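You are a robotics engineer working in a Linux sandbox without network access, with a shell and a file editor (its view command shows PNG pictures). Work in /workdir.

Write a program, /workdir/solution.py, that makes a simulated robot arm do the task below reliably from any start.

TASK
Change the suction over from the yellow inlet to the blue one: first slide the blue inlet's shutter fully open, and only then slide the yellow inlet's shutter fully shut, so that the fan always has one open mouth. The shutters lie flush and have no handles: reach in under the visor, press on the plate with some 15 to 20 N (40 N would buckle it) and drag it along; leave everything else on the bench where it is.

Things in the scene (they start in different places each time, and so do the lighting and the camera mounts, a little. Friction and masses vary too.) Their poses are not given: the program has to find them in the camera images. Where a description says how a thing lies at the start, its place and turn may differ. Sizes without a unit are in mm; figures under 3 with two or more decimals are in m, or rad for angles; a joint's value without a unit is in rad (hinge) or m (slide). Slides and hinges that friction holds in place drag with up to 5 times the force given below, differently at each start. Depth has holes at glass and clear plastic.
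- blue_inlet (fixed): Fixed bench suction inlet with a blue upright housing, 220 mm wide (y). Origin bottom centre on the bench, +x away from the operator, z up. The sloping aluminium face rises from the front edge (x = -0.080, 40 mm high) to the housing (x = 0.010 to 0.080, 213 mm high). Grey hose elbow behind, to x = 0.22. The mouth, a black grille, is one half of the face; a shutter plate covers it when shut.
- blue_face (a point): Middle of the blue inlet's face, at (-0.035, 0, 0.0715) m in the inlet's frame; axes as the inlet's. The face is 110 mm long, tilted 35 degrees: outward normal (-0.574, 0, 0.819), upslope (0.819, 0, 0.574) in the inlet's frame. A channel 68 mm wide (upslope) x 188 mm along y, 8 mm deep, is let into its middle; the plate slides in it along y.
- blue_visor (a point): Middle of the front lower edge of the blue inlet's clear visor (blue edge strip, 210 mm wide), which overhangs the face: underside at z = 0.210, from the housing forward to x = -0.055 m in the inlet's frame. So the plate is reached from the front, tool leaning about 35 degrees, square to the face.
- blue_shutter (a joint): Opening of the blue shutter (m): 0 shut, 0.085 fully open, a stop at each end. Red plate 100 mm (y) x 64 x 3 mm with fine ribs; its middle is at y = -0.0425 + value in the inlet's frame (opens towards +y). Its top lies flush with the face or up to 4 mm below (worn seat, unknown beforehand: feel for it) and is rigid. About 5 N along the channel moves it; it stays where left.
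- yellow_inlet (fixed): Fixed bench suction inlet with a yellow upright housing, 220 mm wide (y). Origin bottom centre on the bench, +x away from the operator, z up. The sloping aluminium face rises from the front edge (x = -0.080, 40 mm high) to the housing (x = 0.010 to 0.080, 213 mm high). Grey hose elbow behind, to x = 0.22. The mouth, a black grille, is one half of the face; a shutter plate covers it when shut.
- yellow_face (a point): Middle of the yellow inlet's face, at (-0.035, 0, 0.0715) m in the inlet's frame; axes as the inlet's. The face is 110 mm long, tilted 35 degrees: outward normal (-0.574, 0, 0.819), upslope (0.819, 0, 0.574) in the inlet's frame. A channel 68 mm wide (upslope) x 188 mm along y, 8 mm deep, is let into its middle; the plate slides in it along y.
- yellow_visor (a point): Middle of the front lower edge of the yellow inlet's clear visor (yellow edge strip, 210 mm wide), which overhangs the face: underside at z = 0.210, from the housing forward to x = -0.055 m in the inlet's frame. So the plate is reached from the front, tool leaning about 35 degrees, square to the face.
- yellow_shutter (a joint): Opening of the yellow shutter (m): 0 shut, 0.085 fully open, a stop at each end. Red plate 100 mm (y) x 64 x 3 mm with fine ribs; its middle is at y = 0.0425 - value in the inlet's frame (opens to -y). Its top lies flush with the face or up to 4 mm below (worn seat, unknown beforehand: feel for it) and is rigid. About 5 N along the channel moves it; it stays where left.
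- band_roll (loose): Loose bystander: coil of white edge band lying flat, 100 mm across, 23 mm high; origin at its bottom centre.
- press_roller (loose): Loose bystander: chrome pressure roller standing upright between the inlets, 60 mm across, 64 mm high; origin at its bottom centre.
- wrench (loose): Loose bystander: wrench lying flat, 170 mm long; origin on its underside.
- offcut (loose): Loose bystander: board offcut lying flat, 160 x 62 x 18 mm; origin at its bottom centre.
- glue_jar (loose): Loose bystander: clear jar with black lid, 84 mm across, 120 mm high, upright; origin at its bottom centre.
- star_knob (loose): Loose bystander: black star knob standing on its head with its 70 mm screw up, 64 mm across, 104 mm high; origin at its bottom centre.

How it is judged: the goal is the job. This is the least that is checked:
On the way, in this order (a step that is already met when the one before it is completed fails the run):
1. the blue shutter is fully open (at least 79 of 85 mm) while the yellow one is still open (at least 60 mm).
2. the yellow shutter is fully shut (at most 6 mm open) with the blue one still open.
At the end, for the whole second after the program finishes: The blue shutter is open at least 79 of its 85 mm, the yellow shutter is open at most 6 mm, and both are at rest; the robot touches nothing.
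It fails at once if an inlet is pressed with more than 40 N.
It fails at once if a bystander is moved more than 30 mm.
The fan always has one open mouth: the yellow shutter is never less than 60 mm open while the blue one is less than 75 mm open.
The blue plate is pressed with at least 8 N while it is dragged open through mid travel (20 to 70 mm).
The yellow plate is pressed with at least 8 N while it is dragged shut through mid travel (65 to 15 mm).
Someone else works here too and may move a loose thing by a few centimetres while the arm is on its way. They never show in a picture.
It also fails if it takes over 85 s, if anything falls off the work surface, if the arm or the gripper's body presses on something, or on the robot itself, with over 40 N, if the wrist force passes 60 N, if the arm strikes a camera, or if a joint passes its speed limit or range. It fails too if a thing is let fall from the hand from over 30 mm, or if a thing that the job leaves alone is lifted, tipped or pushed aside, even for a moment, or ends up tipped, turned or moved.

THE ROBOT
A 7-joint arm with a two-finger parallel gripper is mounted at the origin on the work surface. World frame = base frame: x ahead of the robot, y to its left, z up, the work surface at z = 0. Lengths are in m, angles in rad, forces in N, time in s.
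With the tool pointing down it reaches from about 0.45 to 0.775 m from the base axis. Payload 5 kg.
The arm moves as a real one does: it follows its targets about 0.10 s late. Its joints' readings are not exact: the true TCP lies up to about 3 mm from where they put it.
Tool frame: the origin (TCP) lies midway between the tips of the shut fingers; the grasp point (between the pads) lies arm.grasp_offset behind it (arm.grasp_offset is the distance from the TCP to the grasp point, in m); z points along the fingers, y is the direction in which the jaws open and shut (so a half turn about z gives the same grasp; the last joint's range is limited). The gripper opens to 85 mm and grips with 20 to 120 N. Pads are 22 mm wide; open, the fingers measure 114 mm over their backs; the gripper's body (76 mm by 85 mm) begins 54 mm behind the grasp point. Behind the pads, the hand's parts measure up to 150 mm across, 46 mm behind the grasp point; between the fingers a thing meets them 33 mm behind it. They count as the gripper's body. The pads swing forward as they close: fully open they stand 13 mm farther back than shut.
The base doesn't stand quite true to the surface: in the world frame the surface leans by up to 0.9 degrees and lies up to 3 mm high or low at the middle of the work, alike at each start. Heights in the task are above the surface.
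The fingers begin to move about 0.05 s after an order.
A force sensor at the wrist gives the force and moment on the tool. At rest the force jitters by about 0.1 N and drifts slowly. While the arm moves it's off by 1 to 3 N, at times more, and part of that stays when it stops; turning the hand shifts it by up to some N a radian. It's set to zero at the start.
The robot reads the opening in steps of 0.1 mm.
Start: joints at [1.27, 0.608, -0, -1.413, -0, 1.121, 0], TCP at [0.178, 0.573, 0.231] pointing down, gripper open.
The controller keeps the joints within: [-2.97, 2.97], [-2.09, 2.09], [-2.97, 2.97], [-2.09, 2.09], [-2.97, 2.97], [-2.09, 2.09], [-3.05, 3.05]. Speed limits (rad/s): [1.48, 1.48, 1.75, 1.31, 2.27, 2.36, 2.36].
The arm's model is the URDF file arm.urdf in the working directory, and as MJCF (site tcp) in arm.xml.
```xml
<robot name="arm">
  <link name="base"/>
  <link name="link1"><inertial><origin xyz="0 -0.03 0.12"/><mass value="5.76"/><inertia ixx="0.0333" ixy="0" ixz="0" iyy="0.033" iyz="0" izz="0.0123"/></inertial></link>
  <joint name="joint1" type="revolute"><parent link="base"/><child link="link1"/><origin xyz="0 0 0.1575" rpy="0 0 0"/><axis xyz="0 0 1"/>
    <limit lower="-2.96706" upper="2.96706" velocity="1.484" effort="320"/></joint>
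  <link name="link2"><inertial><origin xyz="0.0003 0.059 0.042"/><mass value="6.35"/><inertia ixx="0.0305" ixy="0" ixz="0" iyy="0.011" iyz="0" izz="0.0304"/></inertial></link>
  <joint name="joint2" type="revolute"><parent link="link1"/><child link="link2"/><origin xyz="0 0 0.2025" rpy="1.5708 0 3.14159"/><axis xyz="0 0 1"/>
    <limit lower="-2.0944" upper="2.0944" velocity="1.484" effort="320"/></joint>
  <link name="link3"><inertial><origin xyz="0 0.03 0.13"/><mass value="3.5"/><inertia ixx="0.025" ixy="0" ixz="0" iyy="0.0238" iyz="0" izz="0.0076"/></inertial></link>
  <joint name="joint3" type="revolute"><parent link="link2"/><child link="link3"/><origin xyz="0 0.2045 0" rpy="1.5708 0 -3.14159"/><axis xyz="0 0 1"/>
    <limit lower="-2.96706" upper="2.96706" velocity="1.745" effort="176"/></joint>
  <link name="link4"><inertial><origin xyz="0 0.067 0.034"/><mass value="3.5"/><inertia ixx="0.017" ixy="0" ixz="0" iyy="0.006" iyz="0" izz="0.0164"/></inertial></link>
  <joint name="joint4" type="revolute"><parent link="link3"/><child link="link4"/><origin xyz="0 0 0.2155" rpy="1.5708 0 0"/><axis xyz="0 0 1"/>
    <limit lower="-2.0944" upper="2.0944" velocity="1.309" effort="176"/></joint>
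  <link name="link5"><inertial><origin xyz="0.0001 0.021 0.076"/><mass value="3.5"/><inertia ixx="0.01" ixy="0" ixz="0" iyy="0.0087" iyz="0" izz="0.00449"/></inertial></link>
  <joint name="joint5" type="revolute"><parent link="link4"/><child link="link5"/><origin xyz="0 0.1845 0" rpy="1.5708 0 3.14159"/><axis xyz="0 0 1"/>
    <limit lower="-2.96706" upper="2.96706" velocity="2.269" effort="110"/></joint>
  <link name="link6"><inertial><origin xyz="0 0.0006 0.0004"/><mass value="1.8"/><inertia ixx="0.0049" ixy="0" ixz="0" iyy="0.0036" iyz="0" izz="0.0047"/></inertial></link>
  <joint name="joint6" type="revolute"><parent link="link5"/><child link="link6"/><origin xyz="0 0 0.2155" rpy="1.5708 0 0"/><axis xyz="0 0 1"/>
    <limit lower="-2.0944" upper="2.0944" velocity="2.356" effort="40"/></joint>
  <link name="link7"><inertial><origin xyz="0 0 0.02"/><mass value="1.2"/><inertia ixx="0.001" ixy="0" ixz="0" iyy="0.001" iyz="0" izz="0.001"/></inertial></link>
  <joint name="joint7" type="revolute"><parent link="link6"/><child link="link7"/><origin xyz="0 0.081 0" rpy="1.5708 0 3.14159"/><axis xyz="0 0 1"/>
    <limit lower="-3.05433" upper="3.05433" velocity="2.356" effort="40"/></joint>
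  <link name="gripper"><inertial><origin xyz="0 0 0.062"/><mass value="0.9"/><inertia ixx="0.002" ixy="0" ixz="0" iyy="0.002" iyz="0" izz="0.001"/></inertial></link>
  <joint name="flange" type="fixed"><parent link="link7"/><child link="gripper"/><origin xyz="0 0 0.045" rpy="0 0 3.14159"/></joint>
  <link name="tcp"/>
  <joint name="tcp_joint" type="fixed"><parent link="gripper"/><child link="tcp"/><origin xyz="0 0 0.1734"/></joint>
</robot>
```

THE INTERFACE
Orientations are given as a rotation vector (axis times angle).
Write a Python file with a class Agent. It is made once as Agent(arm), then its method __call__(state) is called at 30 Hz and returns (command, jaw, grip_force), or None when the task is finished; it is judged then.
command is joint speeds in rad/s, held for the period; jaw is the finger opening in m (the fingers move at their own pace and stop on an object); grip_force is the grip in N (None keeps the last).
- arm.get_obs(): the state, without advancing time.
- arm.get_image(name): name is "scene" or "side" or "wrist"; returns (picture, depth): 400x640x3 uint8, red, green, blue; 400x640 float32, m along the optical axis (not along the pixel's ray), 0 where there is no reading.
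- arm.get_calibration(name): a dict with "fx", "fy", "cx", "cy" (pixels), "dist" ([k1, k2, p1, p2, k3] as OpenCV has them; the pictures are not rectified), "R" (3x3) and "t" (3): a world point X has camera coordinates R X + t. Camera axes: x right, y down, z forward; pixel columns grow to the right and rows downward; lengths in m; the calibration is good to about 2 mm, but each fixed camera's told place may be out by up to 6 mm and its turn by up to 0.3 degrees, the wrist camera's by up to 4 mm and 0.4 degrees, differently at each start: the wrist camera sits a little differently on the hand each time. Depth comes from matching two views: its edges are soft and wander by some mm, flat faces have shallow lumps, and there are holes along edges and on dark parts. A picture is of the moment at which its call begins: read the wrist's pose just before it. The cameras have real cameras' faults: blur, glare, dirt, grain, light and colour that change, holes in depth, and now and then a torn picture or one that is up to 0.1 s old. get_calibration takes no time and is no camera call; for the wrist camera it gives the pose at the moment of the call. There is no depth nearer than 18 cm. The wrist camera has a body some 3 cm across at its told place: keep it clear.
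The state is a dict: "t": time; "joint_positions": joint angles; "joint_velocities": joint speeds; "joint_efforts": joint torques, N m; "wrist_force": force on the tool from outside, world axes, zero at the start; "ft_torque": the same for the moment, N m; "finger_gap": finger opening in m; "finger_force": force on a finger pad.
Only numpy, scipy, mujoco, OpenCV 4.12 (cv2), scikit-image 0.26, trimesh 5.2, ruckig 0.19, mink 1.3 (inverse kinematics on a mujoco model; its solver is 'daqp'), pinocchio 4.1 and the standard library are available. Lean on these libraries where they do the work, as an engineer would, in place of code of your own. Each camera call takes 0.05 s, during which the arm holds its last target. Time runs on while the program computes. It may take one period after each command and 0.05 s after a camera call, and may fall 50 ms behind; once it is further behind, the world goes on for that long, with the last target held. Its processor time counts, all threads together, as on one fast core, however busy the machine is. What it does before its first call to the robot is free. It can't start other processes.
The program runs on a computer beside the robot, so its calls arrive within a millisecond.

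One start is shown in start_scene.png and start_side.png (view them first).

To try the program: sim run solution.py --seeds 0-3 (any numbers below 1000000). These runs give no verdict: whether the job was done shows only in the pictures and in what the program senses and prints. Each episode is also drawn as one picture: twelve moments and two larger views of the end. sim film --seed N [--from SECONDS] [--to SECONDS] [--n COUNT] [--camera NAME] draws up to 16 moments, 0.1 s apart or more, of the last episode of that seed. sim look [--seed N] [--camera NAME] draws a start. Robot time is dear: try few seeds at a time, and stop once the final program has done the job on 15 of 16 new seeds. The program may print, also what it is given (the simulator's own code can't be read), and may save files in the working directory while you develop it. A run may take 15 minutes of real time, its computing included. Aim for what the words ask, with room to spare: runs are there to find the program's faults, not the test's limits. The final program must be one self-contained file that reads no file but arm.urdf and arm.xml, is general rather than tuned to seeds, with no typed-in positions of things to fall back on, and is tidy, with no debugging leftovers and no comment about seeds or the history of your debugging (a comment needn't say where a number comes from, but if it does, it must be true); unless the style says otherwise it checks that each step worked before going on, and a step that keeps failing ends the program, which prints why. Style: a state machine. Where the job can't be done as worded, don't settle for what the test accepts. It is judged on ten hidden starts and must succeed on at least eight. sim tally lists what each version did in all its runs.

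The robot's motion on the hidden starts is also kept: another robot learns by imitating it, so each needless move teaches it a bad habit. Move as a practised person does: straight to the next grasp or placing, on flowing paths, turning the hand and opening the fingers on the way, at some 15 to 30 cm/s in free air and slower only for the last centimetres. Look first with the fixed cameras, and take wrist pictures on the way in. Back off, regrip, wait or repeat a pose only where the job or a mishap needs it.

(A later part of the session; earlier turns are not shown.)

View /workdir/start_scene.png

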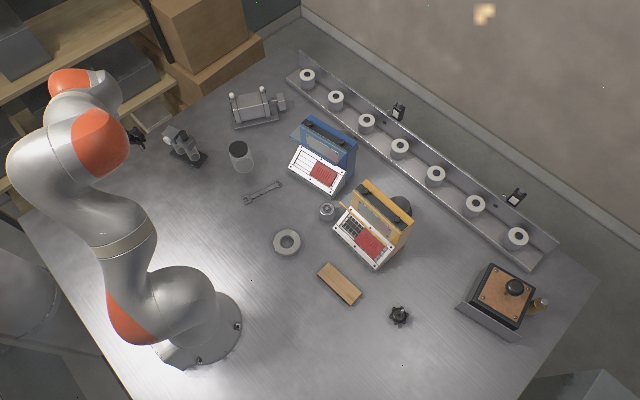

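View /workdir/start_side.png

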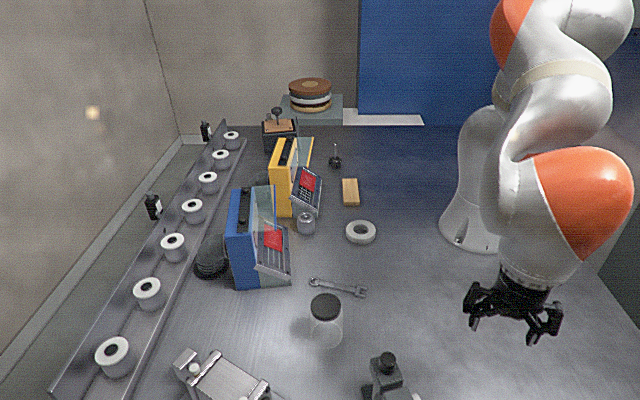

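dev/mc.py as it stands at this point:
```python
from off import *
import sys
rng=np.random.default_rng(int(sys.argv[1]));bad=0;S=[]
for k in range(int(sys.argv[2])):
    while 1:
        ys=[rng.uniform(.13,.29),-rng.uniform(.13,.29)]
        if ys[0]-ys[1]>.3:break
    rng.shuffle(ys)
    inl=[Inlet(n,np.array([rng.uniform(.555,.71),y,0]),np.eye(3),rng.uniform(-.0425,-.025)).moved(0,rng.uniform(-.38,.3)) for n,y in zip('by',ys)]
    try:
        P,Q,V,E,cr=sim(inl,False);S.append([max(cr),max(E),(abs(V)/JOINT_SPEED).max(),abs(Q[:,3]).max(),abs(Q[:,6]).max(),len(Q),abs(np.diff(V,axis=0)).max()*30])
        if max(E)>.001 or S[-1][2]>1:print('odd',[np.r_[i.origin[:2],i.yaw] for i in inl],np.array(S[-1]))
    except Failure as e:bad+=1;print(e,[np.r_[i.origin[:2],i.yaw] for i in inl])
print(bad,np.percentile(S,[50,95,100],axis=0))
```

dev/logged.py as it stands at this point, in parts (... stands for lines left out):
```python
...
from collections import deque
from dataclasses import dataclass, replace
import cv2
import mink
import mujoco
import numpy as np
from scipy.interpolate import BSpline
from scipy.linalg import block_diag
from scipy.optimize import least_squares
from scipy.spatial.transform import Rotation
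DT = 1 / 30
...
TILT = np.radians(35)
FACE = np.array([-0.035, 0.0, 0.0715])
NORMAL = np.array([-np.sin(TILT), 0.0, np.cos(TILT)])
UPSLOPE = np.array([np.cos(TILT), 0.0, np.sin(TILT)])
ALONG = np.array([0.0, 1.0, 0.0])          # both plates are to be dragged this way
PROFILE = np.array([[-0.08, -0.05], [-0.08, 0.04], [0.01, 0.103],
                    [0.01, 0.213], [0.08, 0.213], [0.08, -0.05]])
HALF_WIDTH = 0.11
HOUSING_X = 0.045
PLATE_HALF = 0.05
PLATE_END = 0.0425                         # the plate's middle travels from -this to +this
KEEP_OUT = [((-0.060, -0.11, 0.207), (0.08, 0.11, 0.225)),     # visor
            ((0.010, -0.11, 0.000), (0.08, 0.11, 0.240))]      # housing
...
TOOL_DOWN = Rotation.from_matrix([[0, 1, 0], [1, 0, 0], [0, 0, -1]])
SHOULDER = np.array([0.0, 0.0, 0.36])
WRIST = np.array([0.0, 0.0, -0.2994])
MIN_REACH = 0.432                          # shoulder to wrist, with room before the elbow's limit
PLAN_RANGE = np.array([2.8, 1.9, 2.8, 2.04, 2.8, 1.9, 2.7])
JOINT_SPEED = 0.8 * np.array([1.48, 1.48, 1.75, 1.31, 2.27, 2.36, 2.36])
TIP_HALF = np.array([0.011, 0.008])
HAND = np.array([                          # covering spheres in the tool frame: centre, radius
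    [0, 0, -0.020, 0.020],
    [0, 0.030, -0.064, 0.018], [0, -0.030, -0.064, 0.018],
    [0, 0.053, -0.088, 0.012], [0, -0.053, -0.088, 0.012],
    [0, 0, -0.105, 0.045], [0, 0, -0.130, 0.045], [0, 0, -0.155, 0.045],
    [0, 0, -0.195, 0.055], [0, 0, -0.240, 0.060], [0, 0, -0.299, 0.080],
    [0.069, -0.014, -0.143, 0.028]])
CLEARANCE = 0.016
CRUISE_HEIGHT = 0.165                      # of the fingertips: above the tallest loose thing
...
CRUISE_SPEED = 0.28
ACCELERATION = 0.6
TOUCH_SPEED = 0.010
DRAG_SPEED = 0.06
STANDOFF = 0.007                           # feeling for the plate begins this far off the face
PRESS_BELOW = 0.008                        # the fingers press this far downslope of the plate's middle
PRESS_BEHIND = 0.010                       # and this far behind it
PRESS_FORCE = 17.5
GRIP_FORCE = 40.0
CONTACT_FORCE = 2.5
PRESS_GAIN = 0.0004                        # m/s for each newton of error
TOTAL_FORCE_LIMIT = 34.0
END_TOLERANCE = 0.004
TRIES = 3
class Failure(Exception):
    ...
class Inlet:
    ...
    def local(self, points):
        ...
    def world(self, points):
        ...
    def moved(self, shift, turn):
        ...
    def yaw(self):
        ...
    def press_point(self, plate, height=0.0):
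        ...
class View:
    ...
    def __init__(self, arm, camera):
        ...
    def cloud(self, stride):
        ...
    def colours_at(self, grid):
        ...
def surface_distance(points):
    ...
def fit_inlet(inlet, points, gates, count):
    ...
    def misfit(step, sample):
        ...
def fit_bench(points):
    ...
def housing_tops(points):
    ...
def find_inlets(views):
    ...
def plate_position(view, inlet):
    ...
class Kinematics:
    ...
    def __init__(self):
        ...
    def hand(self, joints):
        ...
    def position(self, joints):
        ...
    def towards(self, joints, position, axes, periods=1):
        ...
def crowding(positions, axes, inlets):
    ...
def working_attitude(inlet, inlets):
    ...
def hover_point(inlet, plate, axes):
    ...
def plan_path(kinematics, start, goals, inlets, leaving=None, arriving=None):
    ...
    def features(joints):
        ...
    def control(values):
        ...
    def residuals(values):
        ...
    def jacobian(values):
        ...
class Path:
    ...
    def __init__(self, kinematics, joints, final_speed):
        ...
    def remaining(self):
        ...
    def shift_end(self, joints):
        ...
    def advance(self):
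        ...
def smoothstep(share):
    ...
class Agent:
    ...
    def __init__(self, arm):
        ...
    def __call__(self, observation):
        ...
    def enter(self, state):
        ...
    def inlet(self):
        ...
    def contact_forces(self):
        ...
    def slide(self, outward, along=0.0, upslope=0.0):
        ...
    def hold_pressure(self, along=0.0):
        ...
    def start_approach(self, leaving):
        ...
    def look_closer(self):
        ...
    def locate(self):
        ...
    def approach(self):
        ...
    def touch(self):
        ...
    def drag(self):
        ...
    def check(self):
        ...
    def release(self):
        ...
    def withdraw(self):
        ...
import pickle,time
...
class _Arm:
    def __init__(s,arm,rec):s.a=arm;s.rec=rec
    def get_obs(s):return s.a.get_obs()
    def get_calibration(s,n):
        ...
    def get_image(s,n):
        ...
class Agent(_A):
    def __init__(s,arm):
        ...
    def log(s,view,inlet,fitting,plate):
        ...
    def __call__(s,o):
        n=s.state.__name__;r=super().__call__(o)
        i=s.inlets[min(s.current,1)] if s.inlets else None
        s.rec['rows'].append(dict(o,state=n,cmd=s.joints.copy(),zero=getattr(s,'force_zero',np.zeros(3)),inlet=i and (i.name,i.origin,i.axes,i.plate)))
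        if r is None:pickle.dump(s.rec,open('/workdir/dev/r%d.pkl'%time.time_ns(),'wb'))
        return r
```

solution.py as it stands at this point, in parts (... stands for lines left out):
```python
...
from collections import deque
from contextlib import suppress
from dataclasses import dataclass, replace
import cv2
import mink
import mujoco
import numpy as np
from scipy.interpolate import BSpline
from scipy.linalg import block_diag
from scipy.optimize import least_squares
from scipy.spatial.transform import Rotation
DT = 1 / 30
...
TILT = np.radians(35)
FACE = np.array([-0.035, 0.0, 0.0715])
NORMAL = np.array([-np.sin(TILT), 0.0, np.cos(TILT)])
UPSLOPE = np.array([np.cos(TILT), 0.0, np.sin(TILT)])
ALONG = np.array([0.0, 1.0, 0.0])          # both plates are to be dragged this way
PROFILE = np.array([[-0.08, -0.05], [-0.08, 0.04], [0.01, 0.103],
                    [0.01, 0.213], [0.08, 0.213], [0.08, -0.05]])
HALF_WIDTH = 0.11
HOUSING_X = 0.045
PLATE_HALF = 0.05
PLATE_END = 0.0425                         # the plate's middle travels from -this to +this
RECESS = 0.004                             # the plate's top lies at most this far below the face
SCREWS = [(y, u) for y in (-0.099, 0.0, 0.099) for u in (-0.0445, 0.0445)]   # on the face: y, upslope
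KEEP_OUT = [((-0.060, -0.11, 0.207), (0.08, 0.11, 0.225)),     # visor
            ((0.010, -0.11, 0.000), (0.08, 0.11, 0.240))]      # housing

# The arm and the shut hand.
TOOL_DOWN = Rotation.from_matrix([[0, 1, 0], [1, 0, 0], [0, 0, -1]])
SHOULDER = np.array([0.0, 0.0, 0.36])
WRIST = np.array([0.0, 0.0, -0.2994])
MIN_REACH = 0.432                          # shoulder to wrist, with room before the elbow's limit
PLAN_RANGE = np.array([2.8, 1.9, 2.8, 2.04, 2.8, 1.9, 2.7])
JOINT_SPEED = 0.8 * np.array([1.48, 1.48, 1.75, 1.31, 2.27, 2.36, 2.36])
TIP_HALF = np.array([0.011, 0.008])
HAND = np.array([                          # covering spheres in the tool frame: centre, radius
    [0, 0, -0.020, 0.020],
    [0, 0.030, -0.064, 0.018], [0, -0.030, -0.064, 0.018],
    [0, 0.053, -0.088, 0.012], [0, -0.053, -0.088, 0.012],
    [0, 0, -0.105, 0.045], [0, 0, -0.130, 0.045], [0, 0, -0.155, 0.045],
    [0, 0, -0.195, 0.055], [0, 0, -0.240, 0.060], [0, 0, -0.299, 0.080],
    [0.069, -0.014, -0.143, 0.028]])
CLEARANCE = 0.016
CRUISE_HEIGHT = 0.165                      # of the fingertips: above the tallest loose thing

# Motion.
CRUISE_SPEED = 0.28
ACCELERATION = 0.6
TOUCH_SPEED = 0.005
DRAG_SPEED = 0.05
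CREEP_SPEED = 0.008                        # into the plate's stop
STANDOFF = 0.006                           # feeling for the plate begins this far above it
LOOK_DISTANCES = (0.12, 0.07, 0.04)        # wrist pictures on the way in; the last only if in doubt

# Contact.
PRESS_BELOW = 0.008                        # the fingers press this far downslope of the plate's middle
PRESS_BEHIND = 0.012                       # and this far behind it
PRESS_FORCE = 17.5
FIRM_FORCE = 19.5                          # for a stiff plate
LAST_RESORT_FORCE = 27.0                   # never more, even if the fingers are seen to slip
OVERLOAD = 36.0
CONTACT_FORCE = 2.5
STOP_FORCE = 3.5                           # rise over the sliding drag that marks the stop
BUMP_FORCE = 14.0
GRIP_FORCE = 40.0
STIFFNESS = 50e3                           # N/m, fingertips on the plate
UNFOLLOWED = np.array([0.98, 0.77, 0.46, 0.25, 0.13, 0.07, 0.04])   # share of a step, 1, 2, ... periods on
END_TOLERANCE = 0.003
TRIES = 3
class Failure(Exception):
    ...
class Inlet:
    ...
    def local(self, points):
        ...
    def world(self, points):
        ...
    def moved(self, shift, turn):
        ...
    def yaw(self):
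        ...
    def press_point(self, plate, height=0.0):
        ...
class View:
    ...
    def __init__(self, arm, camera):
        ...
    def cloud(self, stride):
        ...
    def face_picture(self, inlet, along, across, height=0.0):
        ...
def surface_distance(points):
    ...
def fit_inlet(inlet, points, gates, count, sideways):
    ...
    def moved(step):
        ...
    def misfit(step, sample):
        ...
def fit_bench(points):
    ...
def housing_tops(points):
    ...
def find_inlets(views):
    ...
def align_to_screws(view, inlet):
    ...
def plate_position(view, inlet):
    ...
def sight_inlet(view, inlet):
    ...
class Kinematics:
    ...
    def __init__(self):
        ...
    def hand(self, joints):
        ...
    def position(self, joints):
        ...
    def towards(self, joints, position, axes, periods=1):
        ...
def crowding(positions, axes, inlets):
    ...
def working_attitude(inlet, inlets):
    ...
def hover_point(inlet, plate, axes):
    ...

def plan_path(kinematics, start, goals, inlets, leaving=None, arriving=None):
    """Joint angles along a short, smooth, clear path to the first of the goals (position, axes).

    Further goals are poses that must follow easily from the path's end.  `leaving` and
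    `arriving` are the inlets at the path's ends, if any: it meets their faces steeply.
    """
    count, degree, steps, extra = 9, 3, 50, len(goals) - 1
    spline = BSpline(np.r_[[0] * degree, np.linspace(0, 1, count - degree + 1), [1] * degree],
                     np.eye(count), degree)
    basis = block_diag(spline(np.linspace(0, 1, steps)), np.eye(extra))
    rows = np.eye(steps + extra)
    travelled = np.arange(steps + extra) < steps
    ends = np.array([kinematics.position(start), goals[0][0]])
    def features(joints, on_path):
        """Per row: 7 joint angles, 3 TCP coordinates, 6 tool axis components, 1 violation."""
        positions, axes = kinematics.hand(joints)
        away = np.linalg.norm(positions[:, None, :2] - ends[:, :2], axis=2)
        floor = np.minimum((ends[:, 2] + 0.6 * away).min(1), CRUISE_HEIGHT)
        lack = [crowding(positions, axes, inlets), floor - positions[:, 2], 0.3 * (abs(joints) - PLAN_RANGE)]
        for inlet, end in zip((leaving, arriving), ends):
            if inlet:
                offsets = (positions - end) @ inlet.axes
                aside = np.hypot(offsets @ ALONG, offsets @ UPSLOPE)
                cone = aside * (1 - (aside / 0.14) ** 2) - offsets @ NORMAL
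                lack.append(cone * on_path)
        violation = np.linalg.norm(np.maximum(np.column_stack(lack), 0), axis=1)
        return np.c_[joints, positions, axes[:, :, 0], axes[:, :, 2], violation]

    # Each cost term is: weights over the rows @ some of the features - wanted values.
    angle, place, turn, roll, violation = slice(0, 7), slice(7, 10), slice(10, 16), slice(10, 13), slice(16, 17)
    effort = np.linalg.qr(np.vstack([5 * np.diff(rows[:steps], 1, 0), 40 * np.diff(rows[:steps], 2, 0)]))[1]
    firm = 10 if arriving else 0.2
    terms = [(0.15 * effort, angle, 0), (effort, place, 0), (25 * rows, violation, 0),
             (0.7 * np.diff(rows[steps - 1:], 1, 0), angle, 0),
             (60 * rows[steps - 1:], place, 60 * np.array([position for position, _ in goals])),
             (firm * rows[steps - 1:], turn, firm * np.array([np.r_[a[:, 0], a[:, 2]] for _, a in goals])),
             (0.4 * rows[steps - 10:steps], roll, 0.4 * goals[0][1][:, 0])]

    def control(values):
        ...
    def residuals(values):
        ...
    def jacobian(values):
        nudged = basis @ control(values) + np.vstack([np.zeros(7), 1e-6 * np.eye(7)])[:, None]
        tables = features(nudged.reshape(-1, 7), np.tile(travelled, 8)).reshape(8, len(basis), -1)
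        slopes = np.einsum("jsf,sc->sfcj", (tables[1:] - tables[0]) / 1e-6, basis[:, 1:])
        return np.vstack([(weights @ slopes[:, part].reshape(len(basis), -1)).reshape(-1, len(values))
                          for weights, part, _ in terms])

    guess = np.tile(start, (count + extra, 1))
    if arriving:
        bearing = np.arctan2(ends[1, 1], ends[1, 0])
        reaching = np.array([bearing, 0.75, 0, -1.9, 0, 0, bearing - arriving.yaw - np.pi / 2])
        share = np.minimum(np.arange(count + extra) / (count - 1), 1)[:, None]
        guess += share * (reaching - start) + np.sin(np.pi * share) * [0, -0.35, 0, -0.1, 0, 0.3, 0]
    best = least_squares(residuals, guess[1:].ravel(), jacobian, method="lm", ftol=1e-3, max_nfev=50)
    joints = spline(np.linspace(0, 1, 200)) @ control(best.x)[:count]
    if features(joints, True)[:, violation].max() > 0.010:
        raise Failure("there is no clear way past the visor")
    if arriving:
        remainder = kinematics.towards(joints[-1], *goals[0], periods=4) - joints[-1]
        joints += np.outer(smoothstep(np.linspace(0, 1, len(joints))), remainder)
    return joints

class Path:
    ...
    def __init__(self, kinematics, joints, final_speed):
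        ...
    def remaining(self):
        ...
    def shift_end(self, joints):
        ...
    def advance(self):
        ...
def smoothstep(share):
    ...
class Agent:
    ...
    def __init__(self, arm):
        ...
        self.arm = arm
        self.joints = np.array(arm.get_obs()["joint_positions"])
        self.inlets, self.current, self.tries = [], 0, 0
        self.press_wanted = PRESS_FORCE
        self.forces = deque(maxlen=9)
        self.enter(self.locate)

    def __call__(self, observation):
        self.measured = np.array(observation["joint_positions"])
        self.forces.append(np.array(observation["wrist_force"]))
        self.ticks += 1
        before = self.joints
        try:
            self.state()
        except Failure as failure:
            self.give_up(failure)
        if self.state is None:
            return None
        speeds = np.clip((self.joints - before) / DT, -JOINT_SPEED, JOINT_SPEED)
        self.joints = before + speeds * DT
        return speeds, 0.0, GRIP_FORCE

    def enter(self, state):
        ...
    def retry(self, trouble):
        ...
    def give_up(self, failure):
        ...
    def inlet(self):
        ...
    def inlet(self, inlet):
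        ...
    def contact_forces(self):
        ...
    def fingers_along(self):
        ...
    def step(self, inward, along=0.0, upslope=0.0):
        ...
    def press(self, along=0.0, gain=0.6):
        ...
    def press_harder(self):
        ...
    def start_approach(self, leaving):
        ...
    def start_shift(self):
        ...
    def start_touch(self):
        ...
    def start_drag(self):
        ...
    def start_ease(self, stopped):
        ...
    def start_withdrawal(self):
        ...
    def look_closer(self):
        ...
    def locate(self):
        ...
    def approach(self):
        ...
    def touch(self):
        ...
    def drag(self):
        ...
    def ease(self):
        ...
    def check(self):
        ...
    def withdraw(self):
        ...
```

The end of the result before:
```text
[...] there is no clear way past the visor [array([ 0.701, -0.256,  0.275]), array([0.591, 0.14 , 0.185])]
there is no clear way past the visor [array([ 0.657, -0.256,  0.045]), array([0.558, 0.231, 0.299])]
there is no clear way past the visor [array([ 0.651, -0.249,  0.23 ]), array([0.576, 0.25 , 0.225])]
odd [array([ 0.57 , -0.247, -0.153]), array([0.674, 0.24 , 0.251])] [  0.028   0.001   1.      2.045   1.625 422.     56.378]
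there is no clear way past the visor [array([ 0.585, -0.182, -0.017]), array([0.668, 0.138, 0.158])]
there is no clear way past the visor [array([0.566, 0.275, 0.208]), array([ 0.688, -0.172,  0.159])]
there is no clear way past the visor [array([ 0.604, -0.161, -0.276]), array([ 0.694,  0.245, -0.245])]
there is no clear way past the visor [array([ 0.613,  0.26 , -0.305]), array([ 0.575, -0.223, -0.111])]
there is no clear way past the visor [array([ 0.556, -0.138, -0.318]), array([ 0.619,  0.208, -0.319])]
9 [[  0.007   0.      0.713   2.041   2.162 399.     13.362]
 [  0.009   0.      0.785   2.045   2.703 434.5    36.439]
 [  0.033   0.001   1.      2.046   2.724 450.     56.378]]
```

```bash
cd /workdir; python3 - <<'E'
s=open('solution.py').read()
def rep(a,b):
    global s
    assert a in s,a
    s=s.replace(a,b)
rep("(-0.060, -0.11, 0.207)","(-0.056, -0.11, 0.209)")
rep("CLEARANCE = 0.016","CLEARANCE = 0.018")
rep("PRESS_BELOW = 0.008","PRESS_BELOW = 0.011")
rep("""    effort = np.linalg.qr(np.vstack([5 * np.diff(rows[:steps], 1, 0), 40 * np.diff(rows[:steps], 2, 0)]))[1]
""","""    care = 1 + 1.2 * np.linspace(-1, 1, steps - 1)[:, None] ** 4          # shorter strides near the ends
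    strides = care * np.diff(rows[:steps], axis=0)
    effort = np.linalg.qr(np.vstack([5 * strides, 25 * np.diff(strides, axis=0)]))[1]
""")
rep("count, degree, steps, extra = 9, 3, 50,","count, degree, steps, extra = 10, 3, 56,")
rep("rows[steps - 10:steps]","rows[steps - 14:steps]")
rep("(25 * rows, violation","(30 * rows, violation")
rep("""    best = least_squares(residuals, guess[1:].ravel(), jacobian, method="lm", ftol=1e-3, max_nfev=50)""","""    best = least_squares(residuals, guess[1:].ravel(), jacobian, method="lm", x_scale=1.0, ftol=1e-3, max_nfev=50)""")
open('solution.py','w').write(s)
E
export OMP_NUM_THREADS=1 OPENBLAS_NUM_THREADS=1; python3 dev/off.py|grep -v array; for i in 1 2 3 4; do python3 dev/mc.py $i 60 > dev/mc$i.txt & done; wait; cat dev/mc?.txt
```

```text
  t [0.08 0.11 0.04] ang [35.  0. 35.  0.] short [0.001 0.002 0.   ] len [0.59 0.61 0.1 ] err 0.0000 v [0.7 0.5 0.4 0.4 0.1 0.4 0.3] q [1.27 0.89 0.54 2.04 0.52 1.12 1.74] 374
  t [0.07 0.26 0.08] ang [35.  0. 35. -0.] short [0.002 0.004 0.   ] len [0.64 0.57 0.1 ] err 0.0000 v [0.6 0.5 0.7 0.5 0.3 0.4 0.4] q [1.27 0.9  0.58 2.05 0.93 1.12 0.89] 369
  t [0.12 0.24 0.04] ang [35.  0. 34. -4.] short [0.005 0.007 0.   ] len [0.97 0.48 0.1 ] err 0.0000 v [0.7 0.6 0.5 0.4 0.1 0.5 0.5] q [1.27 0.9  0.72 2.05 0.12 1.12 2.3 ] 409
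  t [0.14 0.14 0.03] ang [35. -0. 35. -0.] short [0.003 0.001 0.   ] len [0.99 0.43 0.1 ] err 0.0000 v [0.8 0.6 0.4 0.5 0.2 0.2 0.4] q [1.27 0.96 0.62 2.04 0.31 1.12 2.35] 402
  t [0.12 0.27 0.04] ang [32. 22. 35.  0.] short [0.004 0.008 0.   ] len [0.9  0.41 0.1 ] err 0.0000 v [0.8 0.6 0.4 0.4 0.3 0.5 0.4] q [1.39 1.02 0.85 2.06 0.71 1.14 2.38] 408
  t [0.07 0.11 0.09] ang [35.  0. 35.  0.] short [0.001 0.002 0.   ] len [0.65 0.58 0.1 ] err 0.0000 v [0.6 0.5 0.6 0.5 0.3 0.3 0.3] q [1.27 0.85 0.47 2.04 1.11 1.12 1.  ] 373
  t [0.08 0.09 0.05] ang [ 31. -12.  35.  -0.] short [0.006 0.003 0.   ] len [0.68 0.61 0.1 ] err 0.0000 v [0.8 0.6 0.4 0.6 0.1 0.5 0.3] q [1.3  0.89 0.63 2.04 0.29 1.12 1.99] 389
there is no clear way past the visor
  t [0.11 0.09 0.04] ang [35. -0. 35.  0.] short [0.002 0.001 0.   ] len [0.98 0.37 0.1 ] err 0.0000 v [0.7 0.5 0.3 0.5 0.1 0.3 0.3] q [1.27 0.92 0.51 2.04 0.4  1.12 1.82] 384
there is no clear way past the visor
  t [0.06 0.11 0.04] ang [35.  0. 35. -0.] short [0.001 0.003 0.   ] len [0.63 0.63 0.1 ] err 0.0000 v [0.7 0.6 0.4 0.5 0.2 0.4 0.4] q [1.27 0.97 0.66 2.04 0.61 1.12 2.36] 382
  t [0.09 0.27 0.03] ang [31.  8. 35.  0.] short [0.005 0.004 0.   ] len [0.92 0.44 0.1 ] err 0.0000 v [0.8 0.5 0.5 0.4 0.1 0.4 0.4] q [1.27 0.9  0.74 2.05 0.28 1.12 2.25] 402
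there is no clear way past the visor
  t [0.06 0.15 0.08] ang [33. -6. 35.  0.] short [0.002 0.003 0.   ] len [0.6  0.59 0.1 ] err 0.0000 v [0.6 0.5 0.7 0.5 0.4 0.5 0.4] q [1.27 0.85 0.61 2.05 1.18 1.12 0.64] 368
  t [0.17 0.24 0.18] ang [35.  0. 34.  0.] short [0.004 0.005 0.001] len [1.02 0.37 0.1 ] err 0.0000 v [0.7 0.6 0.4 0.5 0.4 0.5 0.3] q [1.27 1.   0.65 2.06 0.52 1.12 2.17] 393
  t [0.12 0.12 0.18] ang [35.  0. 31. -2.] short [0.003 0.006 0.002] len [1.03 0.51 0.1 ] err 0.0000 v [0.7 0.6 0.3 0.4 0.2 0.5 0.3] q [1.27 0.93 0.56 2.05 0.45 1.12 2.21] 407
  t [0.05 0.08 0.06] ang [35.  0. 35.  0.] short [0.001 0.001 0.   ] len [0.57 0.68 0.1 ] err 0.0000 v [0.7 0.5 0.3 0.6 0.1 0.3 0.3] q [1.27 0.93 0.54 2.04 0.65 1.12 1.36] 374
  t [0.08 0.12 0.19] ang [34. -6. 34.  2.] short [0.003 0.002 0.003] len [0.62 0.58 0.1 ] err 0.0000 v [0.8 0.6 0.4 0.5 0.2 0.5 0.4] q [1.27 0.88 0.68 2.04 0.45 1.12 1.95] 382
there is no clear way past the visor [array([ 0.577, -0.155, -0.192]), array([ 0.576,  0.282, -0.261])]
there is no clear way past the visor [array([ 0.569, -0.14 ,  0.132]), array([ 0.607,  0.262, -0.117])]
there is no clear way past the visor [array([ 0.636, -0.169, -0.012]), array([ 0.588,  0.161, -0.191])]
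there is no clear way past the visor [array([ 0.561, -0.157, -0.237]), array([0.709, 0.286, 0.21 ])]
there is no clear way past the visor [array([ 0.637, -0.18 ,  0.22 ]), array([0.587, 0.156, 0.149])]
5 [[  0.004   0.      0.732   2.044   1.948 392.      5.676]
 [  0.007   0.      0.77    2.055   2.576 429.9     7.372]
 [  0.008   0.      0.777   2.064   2.729 437.     15.574]]
there is no clear way past the visor [array([ 0.569, -0.178,  0.115]), array([ 0.584,  0.172, -0.193])]
there is no clear way past the visor [array([ 0.58 , -0.171, -0.171]), array([ 0.683,  0.155, -0.192])]
there is no clear way past the visor [array([ 0.638, -0.147,  0.003]), array([ 0.586,  0.24 , -0.156])]
there is no clear way past the visor [array([ 0.625, -0.165,  0.248]), array([ 0.655,  0.206, -0.249])]
4 [[  0.003   0.      0.726   2.043   1.838 384.      5.122]
 [  0.006   0.      0.763   2.058   2.561 430.5     8.082]
 [  0.008   0.      0.77    2.062   2.709 438.      9.531]]
there is no clear way past the visor [array([ 0.7  , -0.253, -0.374]), array([0.565, 0.158, 0.196])]
there is no clear way past the visor [array([ 0.586, -0.23 ,  0.105]), array([0.669, 0.152, 0.054])]
there is no clear way past the visor [array([ 0.7  , -0.137,  0.114]), array([0.555, 0.281, 0.081])]
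there is no clear way past the visor [array([ 0.613, -0.172,  0.187]), array([0.578, 0.189, 0.106])]
there is no clear way past the visor [array([ 0.596, -0.197,  0.098]), array([ 0.614,  0.184, -0.111])]
there is no clear way past the visor [array([ 0.695, -0.225, -0.345]), array([ 0.614,  0.222, -0.125])]
there is no clear way past the visor [array([ 0.555, -0.161,  0.253]), array([0.563, 0.186, 0.239])]
there is no clear way past the visor [array([ 0.573, -0.256, -0.342]), array([0.591, 0.243, 0.257])]
8 [[  0.004   0.      0.737   2.043   2.051 388.5     5.171]
 [  0.007   0.      0.768   2.054   2.689 430.      6.978]
 [  0.008   0.      0.775   2.061   2.702 439.     14.796]]
there is no clear way past the visor [array([ 0.663, -0.274,  0.079]), array([ 0.623,  0.188, -0.307])]
1 [[  0.004   0.      0.726   2.042   2.101 394.      5.32 ]
 [  0.008   0.      0.764   2.056   2.681 433.1     6.718]
 [  0.009   0.      0.77    2.069   2.707 448.      7.141]]
```

```bash
cd /workdir; export OMP_NUM_THREADS=1 OPENBLAS_NUM_THREADS=1; mkdir -p dev/t; python3 - <<'E'
s=open('solution.py').read()
s=s.replace("""        raise Failure("there is no clear way past""","""        F=features(joints,True);k=F[:,16].argmax();p,a=kinematics.hand(joints[k:k+1]);print(best.nfev,best.status,round(best.cost,2),bool(leaving),bool(arriving),k,F[k,16].round(3),crowding(p,a,inlets),joints[k],[i.local(p[0]) for i in inlets])
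        raise Failure("there is no clear way past""")
open('dev/t/solution.py','w').write(s)
E
cd dev/t; cp ../../arm.xml .; python3 ../mc.py 3 60
```

```text
50 0 1.76 True True 180 0.013 [[0.   0.   0.   0.01 0.   0.   0.   0.   0.   0.   0.   0.  ]] [ 0.841  0.622 -0.571 -2.049 -0.102  0.4   -1.081] [array([-0.328,  0.222,  0.101]), array([-0.104, -0.066,  0.101])]
there is no clear way past the visor [array([ 0.7  , -0.253, -0.374]), array([0.565, 0.158, 0.196])]
50 0 2.16 True True 68 0.024 [[0.    0.    0.    0.022 0.    0.001 0.    0.    0.    0.    0.    0.   ]] [-0.574  0.514  0.325 -2.063 -0.318  0.313 -1.727] [array([-0.089,  0.107,  0.11 ]), array([-0.198, -0.274,  0.11 ])]
there is no clear way past the visor [array([ 0.586, -0.23 ,  0.105]), array([0.669, 0.152, 0.054])]
50 0 1.8 True True 144 0.018 [[0.    0.001 0.    0.015 0.    0.    0.    0.    0.    0.    0.    0.   ]] [ 0.81   0.513 -0.448 -2.072  0.054  0.331 -1.148] [array([-0.193,  0.318,  0.12 ]), array([-0.093, -0.118,  0.12 ])]
there is no clear way past the visor [array([ 0.7  , -0.137,  0.114]), array([0.555, 0.281, 0.081])]
50 0 1.75 True True 60 0.015 [[0.    0.    0.    0.013 0.    0.    0.    0.    0.    0.    0.    0.   ]] [-0.342  0.531  0.175 -2.054 -0.346  0.256 -1.949] [array([-0.089,  0.089,  0.101]), array([-0.1  , -0.282,  0.101])]
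there is no clear way past the visor [array([ 0.613, -0.172,  0.187]), array([0.578, 0.189, 0.106])]
50 0 2.32 True True 162 0.016 [[0.    0.001 0.    0.014 0.    0.    0.    0.    0.    0.    0.    0.   ]] [ 0.136  0.481  0.055 -2.066 -0.248  0.267 -1.08 ] [array([-0.058,  0.287,  0.119]), array([-0.092, -0.113,  0.119])]
there is no clear way past the visor [array([ 0.596, -0.197,  0.098]), array([ 0.614,  0.184, -0.111])]
50 0 2.06 True True 166 0.011 [[0.    0.    0.    0.008 0.    0.    0.    0.    0.    0.    0.    0.   ]] [ 0.278  0.495 -0.008 -2.061 -0.138  0.256 -1.019] [array([-0.3  ,  0.267,  0.114]), array([-0.099, -0.107,  0.114])]
there is no clear way past the visor [array([ 0.695, -0.225, -0.345]), array([ 0.614,  0.222, -0.125])]
50 0 2.33 True True 170 0.016 [[0.    0.    0.    0.012 0.    0.    0.    0.    0.    0.    0.    0.   ]] [ 0.57   0.532 -0.342 -2.066  0.136  0.338 -1.545] [array([-0.008,  0.273,  0.101]), array([-0.101, -0.062,  0.101])]
there is no clear way past the visor [array([ 0.555, -0.161,  0.253]), array([0.563, 0.186, 0.239])]
50 0 1.68 True True 49 0.014 [[0.    0.    0.    0.012 0.    0.    0.    0.    0.    0.    0.    0.   ]] [-0.551  0.56   0.286 -2.063 -0.466  0.143 -1.297] [array([-0.087,  0.088,  0.102]), array([-0.167, -0.356,  0.102])]
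there is no clear way past the visor [array([ 0.573, -0.256, -0.342]), array([0.591, 0.243, 0.257])]
8 [[  0.004   0.      0.737   2.043   2.051 388.5     5.171]
 [  0.007   0.      0.768   2.054   2.689 430.      6.978]
 [  0.008   0.      0.775   2.061   2.702 439.     14.796]]
```

```bash
cd /workdir; python3 - <<'E'
s=open('solution.py').read()
def rep(a,b):
    global s
    assert a in s,a
    s=s.replace(a,b)
def between(a,b,new):
    global s
    i=s.index(a);j=s.index(b,i) if b else len(s);s=s[:i]+new+s[j:]
between("        bearing = np.arctan2(ends[1, 1]","    best = least","""        bearings = np.linspace(*np.arctan2(ends[:, 1], ends[:, 0]), count - 2)
        guess[2:count] = [[bearing, 0.3, 0, -2.02, 0, 0.8, bearing - arriving.yaw - np.pi / 2] for bearing in bearings]
        guess[count - 2:] = guess[count - 1] + [0, 0.45, 0, 0.1, 0, -0.8, 0]
""")
between("        lack = [crowding","    # Each cost","""        low = floor - positions[:, 2]
        for inlet, end in zip((leaving, arriving), ends):
            if inlet:
                offsets = (positions - end) @ inlet.axes
                aside = np.hypot(offsets @ ALONG, offsets @ UPSLOPE)
                low = np.maximum(low, on_path * (aside * (1 - (aside / 0.14) ** 2) - offsets @ NORMAL))
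        beyond = np.maximum(abs(joints) - PLAN_RANGE, 0)
        return np.c_[joints, positions, axes[:, :, 0], axes[:, :, 2], 0.3 * np.maximum(low, 0),
                     0.2 * np.linalg.norm(beyond, axis=1), np.linalg.norm(crowding(positions, axes, inlets), axis=1)]

""")
rep("6 tool axis components, 1 violation","6 tool axis components, 3 violations")
rep("slice(16, 17)","slice(16, 19)")
open('solution.py','w').write(s)
E
export OMP_NUM_THREADS=1 OPENBLAS_NUM_THREADS=1; python3 dev/off.py|grep -v array; for i in 1 2 3 4; do python3 dev/mc.py $i 100 > dev/mc$i.txt & done; wait; cat dev/mc?.txt
```

```text
  t [0.09 0.1  0.04] ang [35.  0. 35.  0.] short [0.001 0.001 0.   ] len [0.59 0.6  0.1 ] err 0.0000 v [0.7 0.6 0.3 0.5 0.1 0.4 0.3] q [1.27 0.9  0.55 2.04 0.38 1.12 1.91] 371
  t [0.1  0.08 0.08] ang [35.  0. 35. -0.] short [0.001 0.001 0.   ] len [0.64 0.57 0.1 ] err 0.0000 v [0.6 0.6 0.3 0.4 0.1 0.5 0.3] q [1.27 0.87 0.54 2.04 0.47 1.12 1.31] 363
  t [0.1  0.12 0.03] ang [35.  0. 34. -4.] short [0.001 0.001 0.   ] len [0.95 0.46 0.1 ] err 0.0000 v [0.7 0.6 0.4 0.4 0.1 0.5 0.3] q [1.27 0.9  0.7  2.04 0.21 1.12 2.21] 407
  t [0.09 0.08 0.04] ang [35. -0. 35. -0.] short [0.001 0.    0.   ] len [0.98 0.43 0.1 ] err 0.0000 v [0.7 0.5 0.4 0.4 0.1 0.2 0.3] q [1.27 0.96 0.59 2.04 0.21 1.12 2.36] 400
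  t [0.09 0.13 0.03] ang [32. 22. 35.  0.] short [0.001 0.001 0.   ] len [0.89 0.4  0.1 ] err 0.0000 v [0.8 0.6 0.4 0.4 0.2 0.5 0.4] q [1.4  1.01 0.84 2.04 0.22 1.14 2.45] 413
  t [0.08 0.1  0.06] ang [35.  0. 35.  0.] short [0.001 0.001 0.   ] len [0.65 0.58 0.1 ] err 0.0000 v [0.6 0.5 0.3 0.4 0.2 0.4 0.2] q [1.27 0.85 0.47 2.04 0.58 1.12 1.37] 368
  t [0.07 0.07 0.05] ang [ 31. -12.  35.  -0.] short [0.001 0.001 0.   ] len [0.63 0.61 0.1 ] err 0.0000 v [0.7 0.5 0.3 0.4 0.2 0.4 0.4] q [1.27 0.9  0.58 2.04 0.63 1.12 1.79] 376
  t [0.07 0.07 0.04] ang [34.  0. 35. -0.] short [0.002 0.001 0.   ] len [0.62 0.54 0.1 ] err 0.0000 v [0.7 0.4 0.3 0.4 0.2 0.5 0.3] q [1.27 0.86 0.39 2.04 0.62 1.12 1.7 ] 362
  t [0.1  0.07 0.04] ang [35. -0. 35.  0.] short [0.001 0.    0.   ] len [0.98 0.37 0.1 ] err 0.0000 v [0.6 0.5 0.3 0.5 0.1 0.2 0.3] q [1.27 0.92 0.48 2.04 0.2  1.12 2.  ] 382
  t [0.06 0.1  0.05] ang [34.  2. 35.  0.] short [0.001 0.001 0.   ] len [0.9  0.34 0.1 ] err 0.0000 v [0.6 0.5 0.3 0.4 0.1 0.6 0.3] q [1.27 0.82 0.45 2.04 0.26 1.12 1.84] 371
  t [0.07 0.09 0.07] ang [35.  0. 35. -0.] short [0.001 0.001 0.   ] len [0.62 0.62 0.1 ] err 0.0000 v [0.7 0.6 0.4 0.5 0.2 0.4 0.5] q [1.27 0.96 0.63 2.04 0.53 1.12 2.44] 379
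  t [0.08 0.11 0.05] ang [31.  8. 35.  0.] short [0.002 0.001 0.   ] len [0.9  0.41 0.1 ] err 0.0000 v [0.8 0.5 0.4 0.4 0.4 0.4 0.7] q [1.27 0.88 0.66 2.04 0.25 1.12 2.09] 398
  t [0.11 0.09 0.04] ang [32.  6. 35. -0.] short [0.002 0.001 0.   ] len [0.93 0.45 0.1 ] err 0.0000 v [0.8 0.5 0.4 0.4 0.4 0.5 0.5] q [1.27 0.91 0.65 2.04 0.23 1.12 2.16] 404
  t [0.08 0.16 0.07] ang [33. -6. 35.  0.] short [0.001 0.001 0.   ] len [0.6  0.56 0.1 ] err 0.0000 v [0.6 0.5 0.7 0.4 0.2 0.6 0.3] q [1.27 0.84 0.6  2.04 1.06 1.12 0.85] 365
  t [0.07 0.11 0.05] ang [35.  0. 34.  0.] short [0.001 0.001 0.   ] len [1.01 0.39 0.1 ] err 0.0000 v [0.7 0.5 0.3 0.5 0.1 0.5 0.3] q [1.27 0.99 0.62 2.04 0.26 1.12 2.26] 393
  t [0.08 0.11 0.17] ang [35.  0. 31. -2.] short [0.002 0.002 0.   ] len [1.03 0.5  0.1 ] err 0.0000 v [0.7 0.5 0.3 0.4 0.2 0.6 0.3] q [1.27 0.94 0.57 2.04 0.27 1.13 2.13] 407
  t [0.07 0.1  0.05] ang [35.  0. 35.  0.] short [0.    0.001 0.   ] len [0.57 0.68 0.1 ] err 0.0000 v [0.6 0.6 0.3 0.5 0.1 0.4 0.3] q [1.27 0.92 0.53 2.04 0.6  1.12 1.41] 371
  t [0.09 0.13 0.09] ang [34. -6. 34.  2.] short [0.001 0.001 0.   ] len [0.62 0.57 0.1 ] err 0.0000 v [0.7 0.6 0.4 0.4 0.2 0.5 0.4] q [1.27 0.87 0.64 2.04 0.5  1.12 2.19] 380
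0 [[  0.001   0.      0.705   2.041   1.958 386.      5.419]
 [  0.002   0.      0.773   2.042   2.592 425.05    7.216]
 [  0.002   0.      0.78    2.043   2.7   429.     11.047]]
0 [[  0.001   0.      0.708   2.041   2.041 383.      5.268]
 [  0.002   0.      0.773   2.043   2.534 429.05    7.356]
 [  0.002   0.      0.781   2.044   2.7   435.      8.959]]
0 [[  0.001   0.      0.715   2.041   2.062 385.      5.079]
 [  0.002   0.      0.773   2.043   2.569 427.15    8.737]
 [  0.002   0.      0.786   2.044   2.696 437.      9.246]]
0 [[  0.001   0.      0.703   2.041   2.064 385.5     5.174]
 [  0.002   0.      0.764   2.043   2.534 428.05    7.311]
 [  0.002   0.      0.772   2.058   2.695 438.     13.868]]
```

```bash
cd /workdir; python3 - <<'E'
s=open('dev/wrap.txt').read()
s=s.replace("i.axes,i.plate)","i.axes,i.plate,i.recess)")
a=s.index("    def log");b=s.index("    def __call__")
s=s[:a]+s[b:]
s=s.replace("if r is None:pickle","if r is None:summary(s.rec['rows'])\n        if r is None:pickle")
s+='''
def summary(R):
    import itertools
    K=Kinematics();B=np.c_[NORMAL,ALONG,UPSLOPE];out=''
    for st,g in itertools.groupby(R,key=lambda w:w['state']):
        g=list(g)
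        if not g[0]['inlet'] or st=='locate':continue
        I=Inlet(*g[0 if st!='approach' else -1]['inlet']);F=np.array([(w['wrist_force']-w['zero'])@I.axes@B for w in g]);p=(I.local(K.position(g[-1]['joint_positions']))-FACE)@B*1000
        d=g[-1]['t']-g[0]['t']
        if st=='approach':out+='%s app %.1fs F%.0f plate %.1f|'%(I.name,d,np.linalg.norm(F[9:],axis=1).max(),I.plate*1000)
        if st=='touch':out+='touch %.1fs h%.1f rec%.1f pk%.0f|'%(d,p[0],I.recess*1000,F[:,0].max())
        if st=='drag':out+='drag %.1fs N %.1f..%.1f pull %.1f/%.1f end y%.1f|'%(d,F[:,0].min(),F[:,0].max(),np.median(-F[:,1]),(-F[:,1]).max(),p[1])
        if st=='ease':out+='ease N %.0f..%.0f pull %.0f>%.0f\\n'%(F[:,0].min(),F[:,0].max(),(-F[:,1]).max(),-F[-1,1])
    print(out.strip())
_pp=plate_position
def plate_position(v,i):
    r=_pp(v,i);print('%.1f'%(r*1000) if r is not None else None,end=' ');return r
_al=align_to_screws
def align_to_screws(v,i):
    r=_al(v,i);print('(%.0f)'%((r.origin-i.origin)@i.axes[:,1]*1000) if r else '(noscrews)',end='');return r
'''
open('dev/wrap.txt','w').write(s)
E
cat solution.py dev/wrap.txt > dev/logged.py; sim run dev/logged.py --seeds 0,4
```

```text
seed 0: ran (18.83 s, 0.27 s of it while the program computed)
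  peaks (forces smoothed over 0.04 s; joint_speed as a share of its limit): {'wrist_N': 26.97, 'joint_speed': 0.56}
  printed:
    -32.2 -25.2 -41.2 -20.7 (-9)-30.2 (4)-30.2 (1)-31.2 -7.7 (0)44.8 The blue shutter is at its stop
    (-5)None (1)-38.7 (2)-39.7 -14.2 (0)44.8 The yellow shutter is at its stop
    blue app 3.1s F4 plate -30.2|touch 1.5s h-1.0 rec0.0 pk17|drag 2.5s N 15.0..23.5 pull 12.5/16.5 end y32.2|ease N 13..22 pull 18>10
    yellow app 3.6s F4 plate -41.2|touch 2.5s h-5.2 rec0.0 pk16|drag 2.4s N 14.1..20.3 pull 5.8/10.4 end y29.3|ease N 15..18 pull 12>6
seed 4: ran (17.2 s, 0.2 s of it while the program computed)
  peaks (forces smoothed over 0.04 s; joint_speed as a share of its limit): {'wrist_N': 25.53, 'joint_speed': 0.5}
  printed:
    -32.7 -29.2 -38.7 -27.7 (-2)-35.2 (0)-35.2 -12.7 (0)43.8 The blue shutter is at its stop
    (-3)None (1)-38.2 -16.2 (0)43.8 The yellow shutter is at its stop
    blue app 3.3s F3 plate -35.2|touch 0.8s h0.8 rec1.8 pk18|drag 2.6s N 15.4..20.1 pull 12.4/16.2 end y31.9|ease N 15..20 pull 18>10
    yellow app 3.3s F4 plate -38.2|touch 1.2s h0.5 rec0.0 pk17|drag 2.8s N 14.4..20.0 pull 12.3/17.6 end y33.6|ease N 16..18 pull 17>8
seed 0 drawn, picture: /workdir/pics/film_21_0.png
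seed 4 drawn, picture: /workdir/pics/film_21_4.png
2 run
```

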